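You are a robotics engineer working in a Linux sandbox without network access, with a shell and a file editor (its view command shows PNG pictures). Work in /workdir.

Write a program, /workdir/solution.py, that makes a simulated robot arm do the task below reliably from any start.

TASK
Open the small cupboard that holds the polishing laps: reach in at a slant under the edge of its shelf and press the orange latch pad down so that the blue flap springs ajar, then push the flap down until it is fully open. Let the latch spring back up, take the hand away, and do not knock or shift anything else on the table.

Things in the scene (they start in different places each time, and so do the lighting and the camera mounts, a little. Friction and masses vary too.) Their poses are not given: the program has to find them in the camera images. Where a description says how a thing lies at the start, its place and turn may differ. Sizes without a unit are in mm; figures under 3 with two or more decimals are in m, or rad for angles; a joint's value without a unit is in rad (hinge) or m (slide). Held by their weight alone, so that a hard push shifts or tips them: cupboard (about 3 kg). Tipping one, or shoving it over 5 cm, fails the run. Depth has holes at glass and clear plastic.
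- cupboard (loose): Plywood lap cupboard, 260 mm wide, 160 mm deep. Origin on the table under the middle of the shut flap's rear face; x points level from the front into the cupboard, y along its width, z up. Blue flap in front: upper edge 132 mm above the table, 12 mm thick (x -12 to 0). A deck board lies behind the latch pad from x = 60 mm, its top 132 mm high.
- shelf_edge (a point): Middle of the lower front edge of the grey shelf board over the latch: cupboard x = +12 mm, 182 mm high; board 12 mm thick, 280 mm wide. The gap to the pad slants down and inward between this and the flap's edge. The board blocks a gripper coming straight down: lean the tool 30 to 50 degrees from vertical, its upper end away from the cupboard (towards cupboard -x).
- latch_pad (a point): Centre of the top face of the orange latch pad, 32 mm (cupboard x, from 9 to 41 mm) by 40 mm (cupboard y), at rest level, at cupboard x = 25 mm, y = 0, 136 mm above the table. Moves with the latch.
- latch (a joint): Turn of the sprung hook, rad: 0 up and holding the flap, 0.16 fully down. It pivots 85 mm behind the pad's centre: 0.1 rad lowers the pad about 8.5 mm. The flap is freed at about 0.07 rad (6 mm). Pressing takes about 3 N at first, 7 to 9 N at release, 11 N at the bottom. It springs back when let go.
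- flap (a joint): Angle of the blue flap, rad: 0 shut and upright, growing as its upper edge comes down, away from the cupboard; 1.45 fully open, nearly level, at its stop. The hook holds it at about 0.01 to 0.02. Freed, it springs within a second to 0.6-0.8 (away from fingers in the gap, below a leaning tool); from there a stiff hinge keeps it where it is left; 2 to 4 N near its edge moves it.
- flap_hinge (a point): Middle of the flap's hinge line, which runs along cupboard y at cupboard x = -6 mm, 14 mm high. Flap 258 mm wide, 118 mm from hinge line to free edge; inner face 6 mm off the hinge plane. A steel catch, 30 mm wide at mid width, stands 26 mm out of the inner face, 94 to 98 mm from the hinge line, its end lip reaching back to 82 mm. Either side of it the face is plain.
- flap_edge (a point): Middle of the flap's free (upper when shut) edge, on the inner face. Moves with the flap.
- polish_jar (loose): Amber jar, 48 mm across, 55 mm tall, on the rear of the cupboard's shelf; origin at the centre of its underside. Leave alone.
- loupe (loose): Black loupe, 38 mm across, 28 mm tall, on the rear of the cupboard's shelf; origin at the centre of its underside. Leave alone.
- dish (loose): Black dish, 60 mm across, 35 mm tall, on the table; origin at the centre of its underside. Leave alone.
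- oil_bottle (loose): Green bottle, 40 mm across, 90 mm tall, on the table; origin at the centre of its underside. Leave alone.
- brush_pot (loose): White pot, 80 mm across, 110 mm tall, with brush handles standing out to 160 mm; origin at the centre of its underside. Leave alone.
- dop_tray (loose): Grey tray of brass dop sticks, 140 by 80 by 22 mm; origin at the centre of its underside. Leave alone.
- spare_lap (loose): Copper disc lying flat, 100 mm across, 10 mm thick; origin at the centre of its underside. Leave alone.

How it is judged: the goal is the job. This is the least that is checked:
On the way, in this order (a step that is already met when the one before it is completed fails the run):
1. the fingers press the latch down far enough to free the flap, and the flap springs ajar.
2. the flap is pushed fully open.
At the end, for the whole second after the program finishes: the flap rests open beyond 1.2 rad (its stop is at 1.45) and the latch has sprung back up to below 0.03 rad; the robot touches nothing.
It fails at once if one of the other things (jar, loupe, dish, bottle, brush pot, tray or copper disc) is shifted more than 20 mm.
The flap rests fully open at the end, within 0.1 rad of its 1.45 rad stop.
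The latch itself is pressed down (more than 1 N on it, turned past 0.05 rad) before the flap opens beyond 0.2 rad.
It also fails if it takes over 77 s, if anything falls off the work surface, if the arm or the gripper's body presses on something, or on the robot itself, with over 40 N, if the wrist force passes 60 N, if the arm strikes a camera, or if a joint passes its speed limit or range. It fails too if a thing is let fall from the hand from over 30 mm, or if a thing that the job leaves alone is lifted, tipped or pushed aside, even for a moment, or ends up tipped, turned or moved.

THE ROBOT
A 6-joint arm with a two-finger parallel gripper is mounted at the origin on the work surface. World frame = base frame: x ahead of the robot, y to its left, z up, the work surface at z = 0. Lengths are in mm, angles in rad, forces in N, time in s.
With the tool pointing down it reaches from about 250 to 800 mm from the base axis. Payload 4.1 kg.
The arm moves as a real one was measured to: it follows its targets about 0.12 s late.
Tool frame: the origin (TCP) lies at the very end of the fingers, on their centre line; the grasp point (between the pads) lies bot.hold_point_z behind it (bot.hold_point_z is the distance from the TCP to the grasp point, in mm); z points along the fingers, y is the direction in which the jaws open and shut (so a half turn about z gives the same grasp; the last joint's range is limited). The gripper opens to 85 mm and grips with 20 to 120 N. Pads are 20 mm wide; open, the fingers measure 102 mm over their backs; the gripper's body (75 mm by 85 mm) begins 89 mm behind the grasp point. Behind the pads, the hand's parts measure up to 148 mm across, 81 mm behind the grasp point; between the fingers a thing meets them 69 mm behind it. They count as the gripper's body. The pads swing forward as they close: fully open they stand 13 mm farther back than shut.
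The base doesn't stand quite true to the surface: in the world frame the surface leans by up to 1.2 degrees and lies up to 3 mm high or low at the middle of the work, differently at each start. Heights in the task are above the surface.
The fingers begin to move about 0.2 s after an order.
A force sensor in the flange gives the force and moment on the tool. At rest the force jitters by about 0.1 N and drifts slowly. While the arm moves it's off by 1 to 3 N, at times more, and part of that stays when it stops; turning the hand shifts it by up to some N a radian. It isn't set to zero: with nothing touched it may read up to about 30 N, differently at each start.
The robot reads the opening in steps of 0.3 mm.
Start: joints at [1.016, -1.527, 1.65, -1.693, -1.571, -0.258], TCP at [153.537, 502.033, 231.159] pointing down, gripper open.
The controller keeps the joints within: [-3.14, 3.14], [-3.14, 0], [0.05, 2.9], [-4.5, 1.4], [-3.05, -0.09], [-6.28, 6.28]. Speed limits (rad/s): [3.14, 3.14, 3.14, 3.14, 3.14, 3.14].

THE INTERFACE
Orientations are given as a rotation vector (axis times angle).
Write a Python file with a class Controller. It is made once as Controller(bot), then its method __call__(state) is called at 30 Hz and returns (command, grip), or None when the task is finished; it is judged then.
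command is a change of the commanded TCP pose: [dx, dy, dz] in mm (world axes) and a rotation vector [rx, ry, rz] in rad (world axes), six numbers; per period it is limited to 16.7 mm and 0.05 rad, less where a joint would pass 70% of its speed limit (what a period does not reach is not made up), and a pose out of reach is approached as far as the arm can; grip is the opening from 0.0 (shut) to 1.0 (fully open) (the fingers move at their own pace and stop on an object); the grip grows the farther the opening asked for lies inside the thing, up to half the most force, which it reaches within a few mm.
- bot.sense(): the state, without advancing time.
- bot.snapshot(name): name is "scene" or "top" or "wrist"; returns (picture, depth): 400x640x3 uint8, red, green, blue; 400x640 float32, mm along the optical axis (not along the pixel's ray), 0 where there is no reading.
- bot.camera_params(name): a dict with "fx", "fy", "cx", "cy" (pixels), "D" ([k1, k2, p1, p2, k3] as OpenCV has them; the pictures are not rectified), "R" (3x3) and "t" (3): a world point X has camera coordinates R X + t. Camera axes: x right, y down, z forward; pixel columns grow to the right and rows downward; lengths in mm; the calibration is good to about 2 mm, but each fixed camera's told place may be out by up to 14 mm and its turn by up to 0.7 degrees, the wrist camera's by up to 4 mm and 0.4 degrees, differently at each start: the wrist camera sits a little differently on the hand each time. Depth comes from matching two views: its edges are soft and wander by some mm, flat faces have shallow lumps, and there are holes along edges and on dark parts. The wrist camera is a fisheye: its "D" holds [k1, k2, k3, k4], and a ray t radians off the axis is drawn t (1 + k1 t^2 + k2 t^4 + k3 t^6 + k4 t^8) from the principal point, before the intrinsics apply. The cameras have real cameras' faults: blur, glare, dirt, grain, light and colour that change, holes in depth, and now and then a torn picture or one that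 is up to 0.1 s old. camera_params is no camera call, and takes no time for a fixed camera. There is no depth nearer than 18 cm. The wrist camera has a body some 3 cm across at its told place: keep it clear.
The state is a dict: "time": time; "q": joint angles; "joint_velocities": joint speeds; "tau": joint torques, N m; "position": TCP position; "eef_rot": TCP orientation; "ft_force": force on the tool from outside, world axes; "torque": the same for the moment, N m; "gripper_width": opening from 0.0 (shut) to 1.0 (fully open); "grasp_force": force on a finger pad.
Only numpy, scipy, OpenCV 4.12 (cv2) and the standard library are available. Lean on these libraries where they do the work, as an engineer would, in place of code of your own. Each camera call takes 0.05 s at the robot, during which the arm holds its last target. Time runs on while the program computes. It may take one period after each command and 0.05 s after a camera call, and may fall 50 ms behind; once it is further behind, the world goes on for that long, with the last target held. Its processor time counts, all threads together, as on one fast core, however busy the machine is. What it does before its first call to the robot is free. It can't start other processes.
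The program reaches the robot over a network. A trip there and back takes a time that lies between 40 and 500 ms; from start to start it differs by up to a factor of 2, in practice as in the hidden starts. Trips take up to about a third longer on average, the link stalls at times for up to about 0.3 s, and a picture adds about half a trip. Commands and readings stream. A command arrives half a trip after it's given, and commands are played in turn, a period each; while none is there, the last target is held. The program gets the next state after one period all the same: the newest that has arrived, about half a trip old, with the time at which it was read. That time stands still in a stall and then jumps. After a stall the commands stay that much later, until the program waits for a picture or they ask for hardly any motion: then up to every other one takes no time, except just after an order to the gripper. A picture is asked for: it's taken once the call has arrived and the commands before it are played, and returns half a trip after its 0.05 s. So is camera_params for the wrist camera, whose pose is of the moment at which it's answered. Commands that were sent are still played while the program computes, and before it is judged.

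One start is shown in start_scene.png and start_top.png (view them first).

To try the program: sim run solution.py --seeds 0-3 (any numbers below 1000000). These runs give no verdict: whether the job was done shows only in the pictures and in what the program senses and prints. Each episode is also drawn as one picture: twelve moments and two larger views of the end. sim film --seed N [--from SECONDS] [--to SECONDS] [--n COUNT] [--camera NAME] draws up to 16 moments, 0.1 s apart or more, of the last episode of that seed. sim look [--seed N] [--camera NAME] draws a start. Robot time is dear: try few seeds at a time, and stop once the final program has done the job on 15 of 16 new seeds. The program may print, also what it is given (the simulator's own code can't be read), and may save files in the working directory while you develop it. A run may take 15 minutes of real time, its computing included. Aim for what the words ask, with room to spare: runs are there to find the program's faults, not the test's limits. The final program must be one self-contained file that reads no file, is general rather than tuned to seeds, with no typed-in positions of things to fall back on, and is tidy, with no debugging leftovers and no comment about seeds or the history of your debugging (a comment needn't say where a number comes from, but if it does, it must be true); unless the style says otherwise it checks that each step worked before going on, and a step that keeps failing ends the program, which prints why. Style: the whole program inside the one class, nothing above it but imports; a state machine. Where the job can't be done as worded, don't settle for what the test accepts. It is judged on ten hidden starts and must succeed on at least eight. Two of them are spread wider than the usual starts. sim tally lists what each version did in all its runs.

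View /workdir/start_scene.png

View /workdir/start_top.png

```bash
cd /workdir; ls -la; sim --help; sim run --help; sim look --help; sim film --help; nproc; python3 -c "import numpy, scipy, cv2; print(numpy.__version__, scipy.__version__, cv2.__version__)"; python3 -c "import matplotlib"
```

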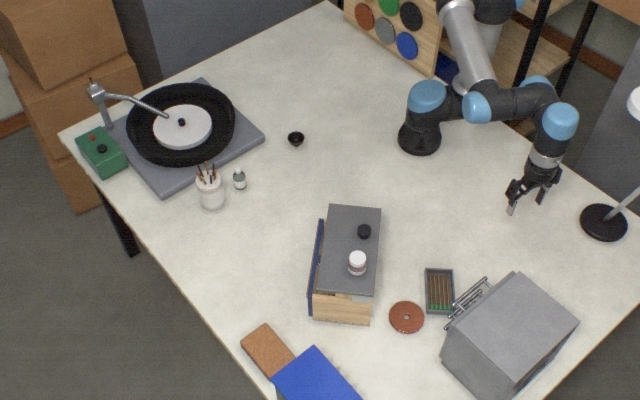

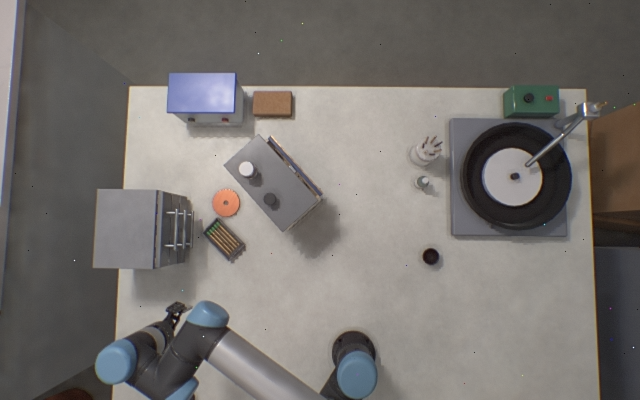

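```text
total 680
drwxr-xr-x  3 agent agent   4096 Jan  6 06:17 .
drwxr-xr-x 23 root  root    4096 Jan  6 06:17 ..
drwxr-xr-x  2 agent agent   4096 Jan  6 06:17 pics
-rw-r--r--  1 agent agent 386098 Jan  1  1970 start_scene.png
-rw-r--r--  1 agent agent 291655 Jan  1  1970 start_top.png
usage: sim [-h] {run,look,film,tally} ...

positional arguments:
  {run,look,film,tally}

options:
  -h, --help            show this help message and exit
usage: sim run [-h] [--seeds SEEDS] [--film] program

positional arguments:
  program

options:
  -h, --help     show this help message and exit
  --seeds SEEDS
  --film
usage: sim look [-h] [--seed SEED] [--camera CAMERA]

options:
  -h, --help       show this help message and exit
  --seed SEED
  --camera CAMERA
usage: sim film [-h] [--seed SEED] [--from START] [--to STOP] [--n N]
                [--camera CAMERA]

options:
  -h, --help       show this help message and exit
  --seed SEED
  --from START
  --to STOP
  --n N
  --camera CAMERA
4
2.3.5 1.16.1 4.12.0
Traceback (most recent call last):
  File "<string>", line 1, in <module>
    import matplotlib
ModuleNotFoundError: No module named 'matplotlib'
```

```bash
cd /workdir; for s in 0 1 2 3 4 5 6 7; do sim look --seed $s --camera top; done; sim look --seed 0 --camera wrist; sim look --seed 0; ls pics; sim tally
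```

```text
picture: /workdir/pics/look_1.png
picture: /workdir/pics/look_2.png
picture: /workdir/pics/look_3.png
picture: /workdir/pics/look_4.png
picture: /workdir/pics/look_5.png
picture: /workdir/pics/look_6.png
picture: /workdir/pics/look_7.png
picture: /workdir/pics/look_8.png
picture: /workdir/pics/look_9.png
picture: /workdir/pics/look_10.png
look_1.png
look_10.png
look_2.png
look_3.png
look_4.png
look_5.png
look_6.png
look_7.png
look_8.png
look_9.png
no runs yet
```

```bash
cd /workdir; python3 -c "
import cv2,numpy as np
im=[cv2.imread(f'pics/look_{i}.png') for i in range(1,11)]
print([i.shape for i in im])
im=[cv2.resize(i,(640,400)) for i in im]
cv2.imwrite('m.png',np.vstack([np.hstack(im[i:i+2]) for i in range(0,10,2)]))"
```

View /workdir/m.png

```text
[(400, 640, 3), (400, 640, 3), (400, 640, 3), (400, 640, 3), (400, 640, 3), (400, 640, 3), (400, 640, 3), (400, 640, 3), (400, 640, 3), (400, 640, 3)]
```

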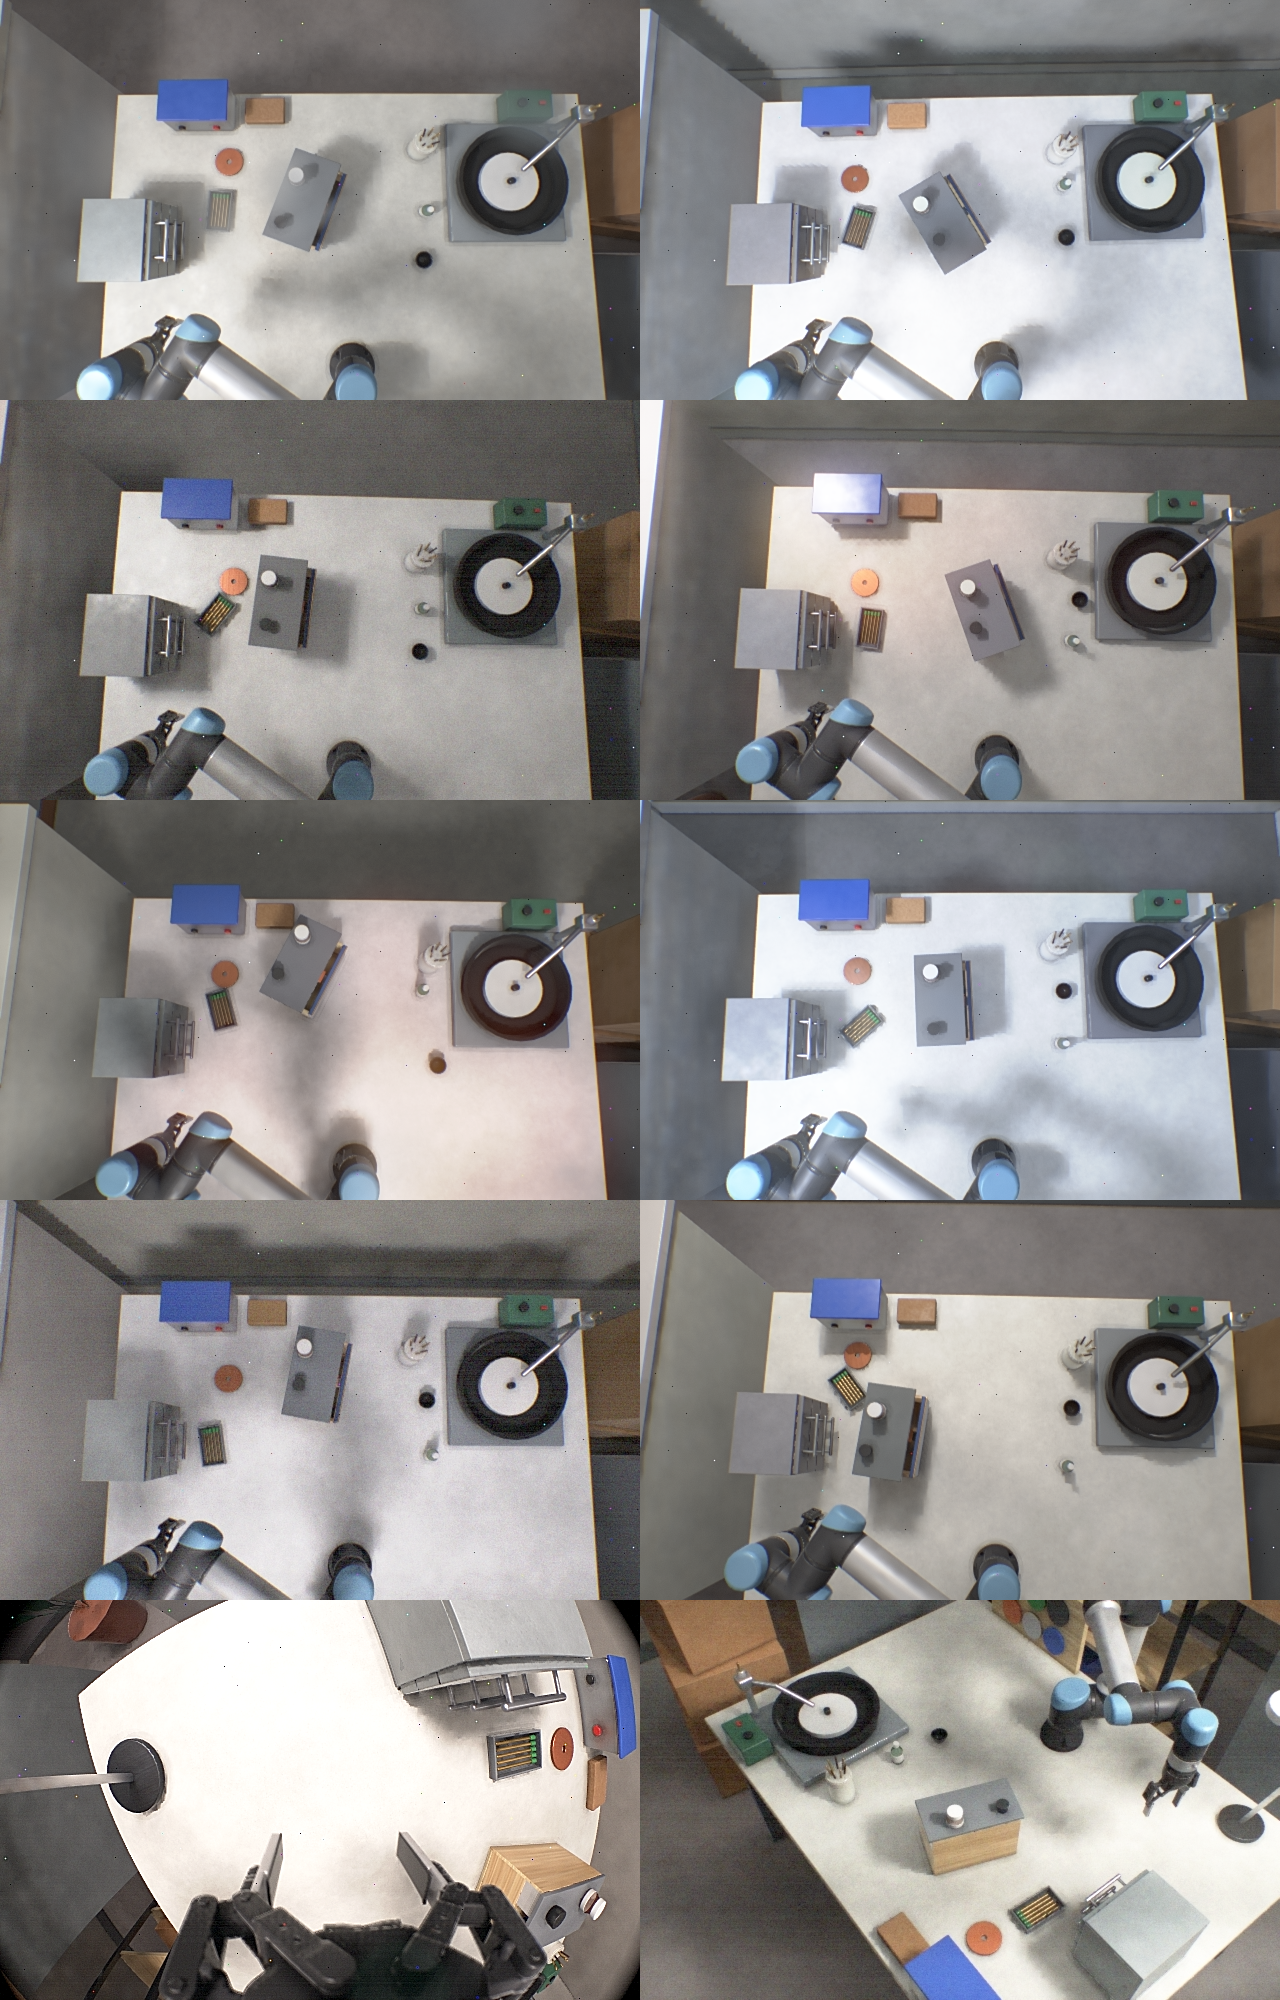

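```bash
cd /workdir; mkdir -p data; cat > probe.py <<'E'
import numpy as np, pickle, time
class Controller:
    def __init__(s, bot):
        s.bot=bot; s.n=0
    def __call__(s, st):
        b=s.bot
        if s.n==0:
            print(st, b.hold_point_z, [a for a in dir(b) if not a.startswith('_')])
            d={'st':st}
            for c in ('top','scene','wrist'):
                d[c]=(b.snapshot(c), b.camera_params(c)); print(c, d[c][1], b.sense()['time'])
            pickle.dump(d,open('data/p_%d.pkl'%(time.time()*1000),'wb'))
        s.n+=1
        if s.n>3: return None
        return np.zeros(6),1.0
E
sim run probe.py --seeds 0; sim run probe.py --seeds 4;  sim run probe.py --seeds 7; ls data
```

```text
seed 0: ran (3.29 s)
  peaks (forces smoothed over 0.04 s; joint_speed as a share of its limit): {'wrist_N': 0.03, 'joint_speed': 0.0}
  printed:
    {'time': 0.0, 'q': array([ 1.015896, -1.527096,  1.649604, -1.6932  , -1.5708  , -0.258108]), 'joint_velocities': array([ 0.00048923, -0.00026539, -0.0007111 , -0.00035604, -0.00124549,
            0.00038662]), 'tau': array([ 6.63214843e-03, -2.51670337e+01, -2.29223645e+01, -2.52754157e+00,
           -1.56407942e-02,  1.02703929e-02]), 'position': array([153.53889761, 502.03169186, 231.15471583]), 'eef_rot': array([ 2.52543772e+00,  1.86855687e+00, -1.50116879e-04]), 'ft_force': array([  8.91712042,  17.25902249, -28.91653684]), 'torque': array([ 0.43743145, -0.53958024, -0.18643046]), 'grasp_force': 0.0, 'gripper_width': 0.9982435597189694} 18.8 ['Unreachable', 'camera_params', 'hold_point_z', 'sense', 'snapshot']
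    top {'fx': 363.0833333333333, 'fy': 362.6333333333334, 'cx': 323.55, 'cy': 200.54166666666666, 'D': array([-0.05472,  0.05893, -0.00073,  0.0007 , -0.01938]), 'R': array([[-0.01302495, -0.99986772, -0.009741  ],
           [-0.99317793,  0.01406554, -0.11575729],
           [ 0.115879  ,  0.00816681, -0.99322976]]), 't': array([ 100.03900529,  560.86098721, 1213.78260046])} 0.325
    scene {'fx': 610.0, 'fy': 610.0, 'cx': 319.6, 'cy': 211.1, 'D': array([0.0198, 0.    , 0.    , 0.    , 0.    ]), 'R': array([[-0.78595924,  0.6179275 ,  0.02082496],
           [ 0.49468412,  0.64869355, -0.57834618],
           [-0.37088503, -0.44425475, -0.81552561]]), 't': array([ 334.18982854, -256.16478079, 2155.38838461])} 0.8083
    wrist {'fx': 265.145, 'fy': 265.475, 'cx': 315.96, 'cy': 198.75, 'D': array([-1.84e-02, -1.22e-03, -1.33e-03,  4.00e-05]), 'R': array([[ 9.56692848e-01, -2.91099183e-01, -2.46525761e-04],
           [-2.80068504e-01, -9.20670956e-01,  2.71894510e-01],
           [-7.93752389e-02, -2.60050489e-01, -9.62327031e-01]]), 't': array([ 15.39506915, 470.965571  , 567.61443625])} 1.625
seed 0 drawn, picture: /workdir/pics/film_1_0.png
1 run
seed 4: ran (2.85 s)
  peaks (forces smoothed over 0.04 s; joint_speed as a share of its limit): {'wrist_N': 0.02, 'joint_speed': 0.0}
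  printed:
    {'time': 0.0, 'q': array([ 1.015896, -1.527096,  1.649604, -1.6932  , -1.5708  , -0.258096]), 'joint_velocities': array([-2.04905053e-04,  8.38654092e-05,  2.45607330e-04, -5.11740657e-04,
           -3.40250694e-04,  7.81858140e-05]), 'tau': array([-3.47232772e-01, -2.44885656e+01, -2.30062749e+01, -2.54930007e+00,
           -3.95080869e-02, -1.40947630e-02]), 'position': array([153.53889761, 502.03169186, 231.15471583]), 'eef_rot': array([ 2.52544893e+00,  1.86854172e+00, -1.50116483e-04]), 'ft_force': array([-20.16348621,  -1.64949839,  -6.12038235]), 'torque': array([ 0.01763822,  0.63456065, -0.21800071]), 'grasp_force': 0.0, 'gripper_width': 0.9982435597189694} 18.8 ['Unreachable', 'camera_params', 'hold_point_z', 'sense', 'snapshot']
    top {'fx': 363.0833333333333, 'fy': 362.6333333333334, 'cx': 323.55, 'cy': 200.54166666666666, 'D': array([-0.05472,  0.05893, -0.00073,  0.0007 , -0.01938]), 'R': array([[ 0.00649958, -0.99990637, -0.01204151],
           [-0.99315904, -0.00505082, -0.11666021],
           [ 0.11658847,  0.01271738, -0.99309889]]), 't': array([ 113.09681804,  555.64887649, 1230.46247842])} 0.2333
    scene {'fx': 610.0, 'fy': 610.0, 'cx': 319.6, 'cy': 211.1, 'D': array([0.0198, 0.    , 0.    , 0.    , 0.    ]), 'R': array([[-0.77081024,  0.63703953,  0.00567666],
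           [ 0.50277777,  0.61377905, -0.60867873],
           [-0.39123662, -0.4663217 , -0.79339648]]), 't': array([ 320.06731821, -249.7552969 , 2171.84564562])} 0.6667
    wrist {'fx': 265.145, 'fy': 265.475, 'cx': 315.96, 'cy': 198.75, 'D': array([-1.84e-02, -1.22e-03, -1.33e-03,  4.00e-05]), 'R': array([[ 9.56692922e-01, -2.91098940e-01, -2.46505011e-04],
           [-2.80068281e-01, -9.20671045e-01,  2.71894437e-01],
           [-7.93751325e-02, -2.60050445e-01, -9.62327052e-01]]), 't': array([ 15.40037093, 470.9660442 , 567.61159384])} 1.2417
seed 4 drawn, picture: /workdir/pics/film_2_4.png
1 run
seed 7: ran (2.85 s)
  peaks (forces smoothed over 0.04 s; joint_speed as a share of its limit): {'wrist_N': 0.02, 'joint_speed': 0.0}
  printed:
    {'time': 0.0, 'q': array([ 1.015896, -1.527096,  1.649604, -1.6932  , -1.5708  , -0.258096]), 'joint_velocities': array([-0.00017712,  0.00010367, -0.00023202,  0.00040049,  0.00067989,
           -0.0005994 ]), 'tau': array([ 2.91905803e-01, -2.56012287e+01, -2.29045275e+01, -2.45293933e+00,
           -2.38188568e-02, -3.58619630e-02]), 'position': array([153.53889761, 502.03169186, 231.15471583]), 'eef_rot': array([ 2.52544893e+00,  1.86854172e+00, -1.50116483e-04]), 'ft_force': array([  4.81138771, -16.1107181 ,   1.79827391]), 'torque': array([-0.34154755, -0.10303686,  0.02194344]), 'grasp_force': 0.0, 'gripper_width': 0.9982435597189694} 18.8 ['Unreachable', 'camera_params', 'hold_point_z', 'sense', 'snapshot']
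    top {'fx': 363.0833333333333, 'fy': 362.6333333333334, 'cx': 323.55, 'cy': 200.54166666666666, 'D': array([-0.05472,  0.05893, -0.00073,  0.0007 , -0.01938]), 'R': array([[ 0.03357614, -0.99902602, -0.02862977],
           [-0.98881663, -0.02904093, -0.14628159],
           [ 0.14530768,  0.03322117, -0.98882862]]), 't': array([  99.44858603,  556.44402532, 1198.47567778])} 0.3
    scene {'fx': 610.0, 'fy': 610.0, 'cx': 319.6, 'cy': 211.1, 'D': array([0.0198, 0.    , 0.    , 0.    , 0.    ]), 'R': array([[-0.77520518,  0.631681  , -0.00600325],
           [ 0.51792452,  0.63010377, -0.57855287],
           [-0.36167819, -0.45160642, -0.81562279]]), 't': array([ 345.12435601, -263.44936841, 2106.12313478])} 0.6083
    wrist {'fx': 265.145, 'fy': 265.475, 'cx': 315.96, 'cy': 198.75, 'D': array([-1.84e-02, -1.22e-03, -1.33e-03,  4.00e-05]), 'R': array([[ 9.56692897e-01, -2.91099020e-01, -2.46413760e-04],
           [-2.80068382e-01, -9.20671016e-01,  2.71894431e-01],
           [-7.93750684e-02, -2.60050458e-01, -9.62327053e-01]]), 't': array([ 15.4041528 , 470.96898885, 567.61147568])} 1.1167
seed 7 drawn, picture: /workdir/pics/film_3_7.png
1 run
p_1799216349564.pkl
p_1799216368082.pkl
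p_1799216384730.pkl
```

```bash
cd /workdir; cat > an0.py <<'E'
import pickle,glob,numpy as np,cv2
from scipy.spatial.transform import Rotation as Ro
np.set_printoptions(precision=3,suppress=True)
rows=[]
for f in sorted(glob.glob('data/p_*')):
    d=pickle.load(open(f,'rb')); st=d['st']
    Rt=Ro.from_rotvec(st['eef_rot']).as_matrix()
    c=d['wrist'][1]; print('tool R',Rt); print('cam in tool',Rt.T@(-c['R'].T@c['t']-st['position'])); print(Rt.T@c['R'].T)
    for n in('top','scene'): c=d[n][1]; print(n,-c['R'].T@c['t'])
    row=[]
    for n in ('top','scene','wrist'):
        (im,dep),c=d[n]
        u,v=np.meshgrid(np.arange(640.),np.arange(400.)); p=np.stack([u,v],-1).reshape(-1,1,2)
        K=np.array([[c['fx'],0,c['cx']],[0,c['fy'],c['cy']],[0,0,1]])
        r=(cv2.fisheye.undistortPoints(p,K,c['D']) if n=='wrist' else cv2.undistortPoints(p,K,c['D'])).reshape(400,640,2)
        X=(np.dstack([r*dep[...,None],dep])-c['t'])@c['R']
        z=cv2.applyColorMap(np.clip((X[...,2]+30)/280*255,0,255).astype('u1'),cv2.COLORMAP_TURBO); z[dep==0]=0
        row.append(z)
    rows.append(np.hstack(row))
cv2.imwrite('m.png',np.vstack(rows))
# FK UR5e
def fk(q):
    a=[0,-425,-392.2,0,0,0];dd=[162.5,0,0,133.3,99.7,99.6];al=[np.pi/2,0,0,np.pi/2,-np.pi/2,0]
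    T=np.diag([-1.,-1,1,1])
    for i in range(6):
        c,s=np.cos(q[i]),np.sin(q[i]);ca,sa=np.cos(al[i]),np.sin(al[i])
        T=T@np.array([[c,-s*ca,s*sa,a[i]*c],[s,c*ca,-c*sa,a[i]*s],[0,sa,ca,dd[i]],[0,0,0,1]])
    return T
print(fk(st['q']))
E
python3 an0.py
```

View /workdir/m.png

```text
tool R [[ 0.292  0.956 -0.   ]
 [ 0.956 -0.292 -0.   ]
 [-0.    -0.    -1.   ]]
cam in tool [  82.527  -16.162 -187.035]
[[ 0.001 -0.962 -0.272]
 [ 1.     0.001  0.   ]
 [ 0.    -0.272  0.962]]
top [ 417.686   82.224 1271.463]
scene [1188.782  917.209 1602.663]
tool R [[ 0.292  0.956 -0.   ]
 [ 0.956 -0.292 -0.   ]
 [-0.    -0.    -1.   ]]
cam in tool [  82.527  -16.168 -187.032]
[[ 0.001 -0.962 -0.272]
 [ 1.     0.001  0.   ]
 [ 0.    -0.272  0.962]]
top [ 407.655  100.244 1288.155]
scene [1221.988  962.178 1569.297]
tool R [[ 0.292  0.956 -0.   ]
 [ 0.956 -0.292 -0.   ]
 [-0.    -0.    -1.   ]]
cam in tool [  82.529  -16.172 -187.031]
[[ 0.001 -0.962 -0.272]
 [ 1.     0.001  0.   ]
 [ 0.    -0.272  0.962]]
top [ 372.734   75.697 1269.332]
scene [1165.728  899.131 1567.455]
[[  0.956  -0.292  -0.    154.091]
 [ -0.292  -0.956  -0.    501.596]
 [ -0.      0.     -1.    439.556]
 [  0.      0.      0.      1.   ]]
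```

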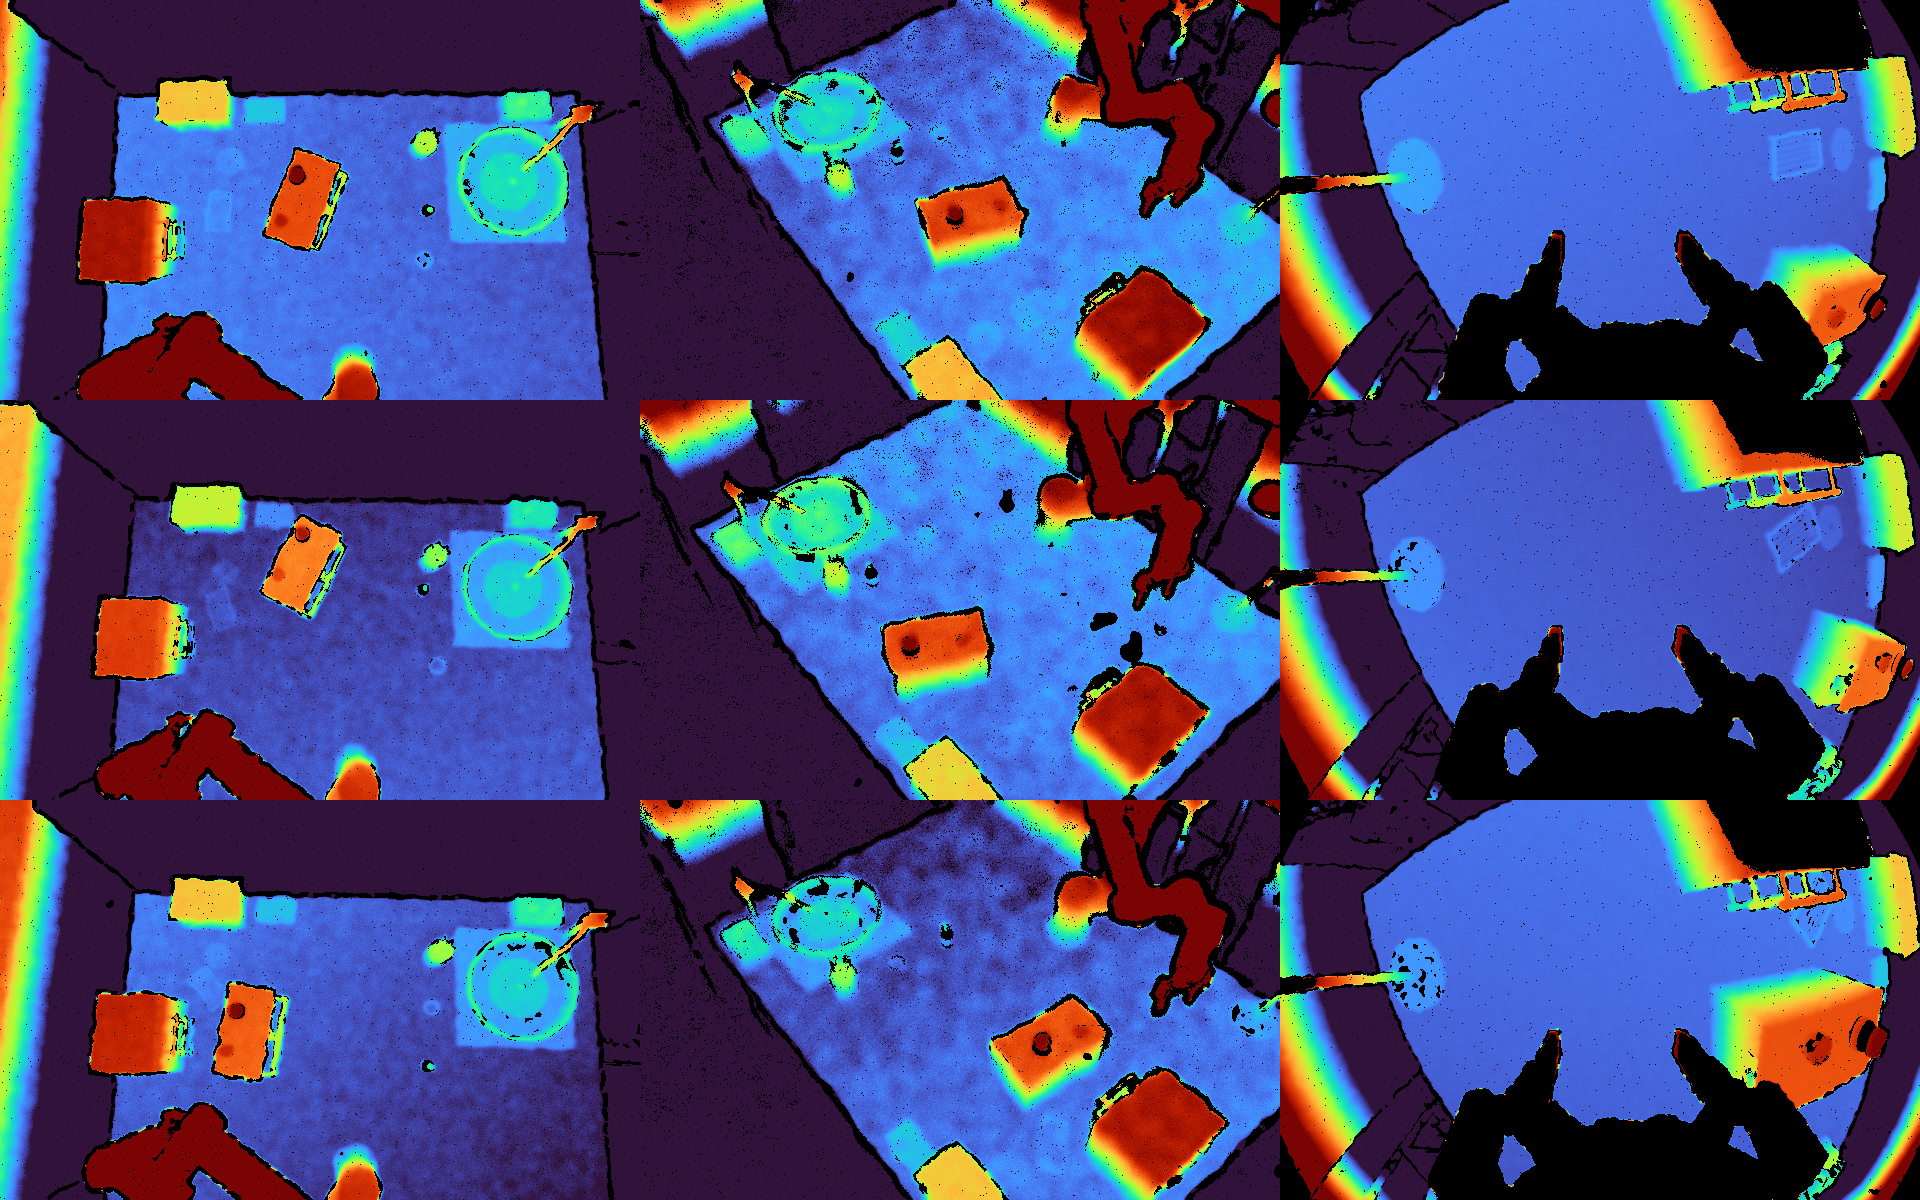

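```bash
cd /workdir; cat > probe2.py <<'E'
import numpy as np, pickle, time, cv2
from scipy.spatial.transform import Rotation as Ro
def cloud(n,dep,c):
    u,v=np.meshgrid(np.arange(640.),np.arange(400.)); p=np.stack([u,v],-1).reshape(-1,1,2)
    K=np.array([[c['fx'],0,c['cx']],[0,c['fy'],c['cy']],[0,0,1]])
    r=(cv2.fisheye.undistortPoints(p,K,c['D']) if n=='wrist' else cv2.undistortPoints(p,K,c['D'])).reshape(400,640,2)
    return (np.dstack([r*dep[...,None],dep])-c['t'])@c['R']
def coarse(im,dep,c):
    X=cloud('top',dep,c); ok=dep>0
    P=X[ok&(abs(X[...,2])<40)&(X[...,0]>200)&(X[...,0]<800)&(abs(X[...,1])<500)][::5]
    A=np.c_[P[:,:2],np.ones(len(P))]; k=np.ones(len(P),bool)
    for th in(15,8,6):
        w=np.linalg.lstsq(A[k],P[k,2],rcond=None)[0]; k=abs(A@w-P[:,2])<th
    h=X[...,2]-X[...,:2]@w[:2]-w[2]
    m=(ok&(abs(h-194)<14)).astype('u1'); m=cv2.morphologyEx(m,cv2.MORPH_OPEN,np.ones((3,3),'u1'))
    n,l,s,_=cv2.connectedComponentsWithStats(m)
    best=None
    for i in range(1,n):
        if s[i,4]<800: continue
        ctr,sz,an=cv2.minAreaRect(X[l==i][:,:2].astype('f4')); print(ctr,sz,an,s[i,4],np.median(h[l==i]))
        e=abs(max(sz)-280)+abs(min(sz)-155)
        if best is None or e<best[0]: best=(e,np.array(ctr),np.radians(an+(90 if sz[0]>sz[1] else 0)),min(sz))
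    e,ctr,a,d=best; ex=np.array([np.cos(a),np.sin(a)]); ey=np.array([-ex[1],ex[0]])
    u=(X[...,:2]-ctr)@ex; v=(X[...,:2]-ctr)@ey
    j=ok&(abs(u)<80)&(abs(v)<140)&(h>212)&(h<270); print('jar',j.sum(),u[j].mean(),w)
    if u[j].mean()<0: ex=-ex
    o=ctr-ex*(d/2+12)
    return np.r_[o,0],np.array([[ex[0],-ex[1],0],[ex[1],ex[0],0],[0,0,1]])
class Controller:
    def __init__(s, bot):
        s.bot=bot; s.g=s.run(); s.grip=0.
    def __call__(s, st):
        s.st=st
        c=next(s.g,None)
        return None if c is None else (c,s.grip)
    def go(s,p,R,v=250):
        dp=p-s.p; dr=(R*s.R.inv()).as_rotvec(); n=int(30*max(np.linalg.norm(dp)/v,np.linalg.norm(dr)/.6,.5))
        u=(1-np.cos(np.linspace(0,np.pi,n+1)))/2
        for d in np.diff(u): yield np.r_[dp*d,dr*d]
        s.p,s.R=p,R
    def snap(s,D,tag):
        for i in range(30): yield np.zeros(6)
        D[tag]=(s.bot.snapshot('wrist'),s.bot.camera_params('wrist'),s.bot.sense())
        st=D[tag][2]; print(tag,st['time'],st['position']-s.p,(Ro.from_rotvec(st['eef_rot'])*s.R.inv()).as_rotvec(),st['q'].round(2),st['gripper_width'])
    def run(s):
        b=s.bot; s.p=s.st['position'].copy(); s.R=Ro.from_rotvec(s.st['eef_rot'])
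        D={'top':(b.snapshot('top'),b.camera_params('top'))}
        o,C=coarse(*D['top'][0],D['top'][1]); D['o']=o; D['C']=C; print(o,C[:,0])
        def T(a):
            a=np.radians(a); return Ro.from_matrix(C@np.array([[np.cos(a),0,np.sin(a)],[0,-1,0],[np.sin(a),0,-np.cos(a)]]))
        yield from s.go(np.r_[s.p[:2],350],s.R)
        yield from s.snap(D,'up')
        yield from s.go(o+C@[-110,0,350],T(20))
        yield from s.go(o+C@[-90,0,160],T(47))
        yield from s.snap(D,'a')
        yield from s.snap(D,'a2')
        yield from s.go(o+C@[-60,0,215],T(47))
        yield from s.snap(D,'b')
        yield from s.go(o+C@[-90,0,180],T(12))
        yield from s.snap(D,'c')
        pickle.dump(D,open('data/q_%d.pkl'%(time.time()*1000),'wb'))
E
python3 -c "
import pickle,glob,probe2
for f in sorted(glob.glob('data/p_*')):
    d=pickle.load(open(f,'rb')); print(probe2.coarse(*d['top'][0],d['top'][1]))
"

```

```text
(549.9783325195312, 156.79798889160156) (145.1217498779297, 276.8509216308594) 69.06331634521484 3615 193.31274036168907
jar 315 32.839394736632016 [-2.55218382e-03  1.36645542e-02  7.37368530e+00]
(array([519.76168339,  77.82017121,   0.        ]), array([[ 0.35733605, -0.93397588,  0.        ],
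       [ 0.93397588,  0.35733605,  0.        ],
       [ 0.        ,  0.        ,  1.        ]]))
(1007.7813720703125, 1160.555908203125) (408.2406311035156, 96.84861755371094) 7.051655292510986 2059 184.35494605966556
(660.7325439453125, 190.27783203125) (145.85411071777344, 275.64239501953125) 63.557037353515625 3238 193.8638569225206
jar 255 30.75008335177706 [-1.46330499e-02 -2.37742925e-03 -3.31643178e+00]
(array([622.91395767, 114.23600628,   0.        ]), array([[ 0.44530669, -0.8953781 ,  0.        ],
       [ 0.8953781 ,  0.44530669,  0.        ],
       [ 0.        ,  0.        ,  1.        ]]))
(887.2657470703125, 1141.4322509765625) (596.1270751953125, 89.73375701904297) 7.598238945007324 2539 185.59383714100278
(434.9021911621094, 351.14837646484375) (147.92738342285156, 273.593017578125) 83.88835906982422 3556 194.6217772614158
jar 311 24.056147247766578 [  0.01861507   0.01467367 -14.5835691 ]
(array([425.74997291, 265.67327369,   0.        ]), array([[ 0.10646609, -0.99431633,  0.        ],
       [ 0.99431633,  0.10646609,  0.        ],
       [ 0.        ,  0.        ,  1.        ]]))
```

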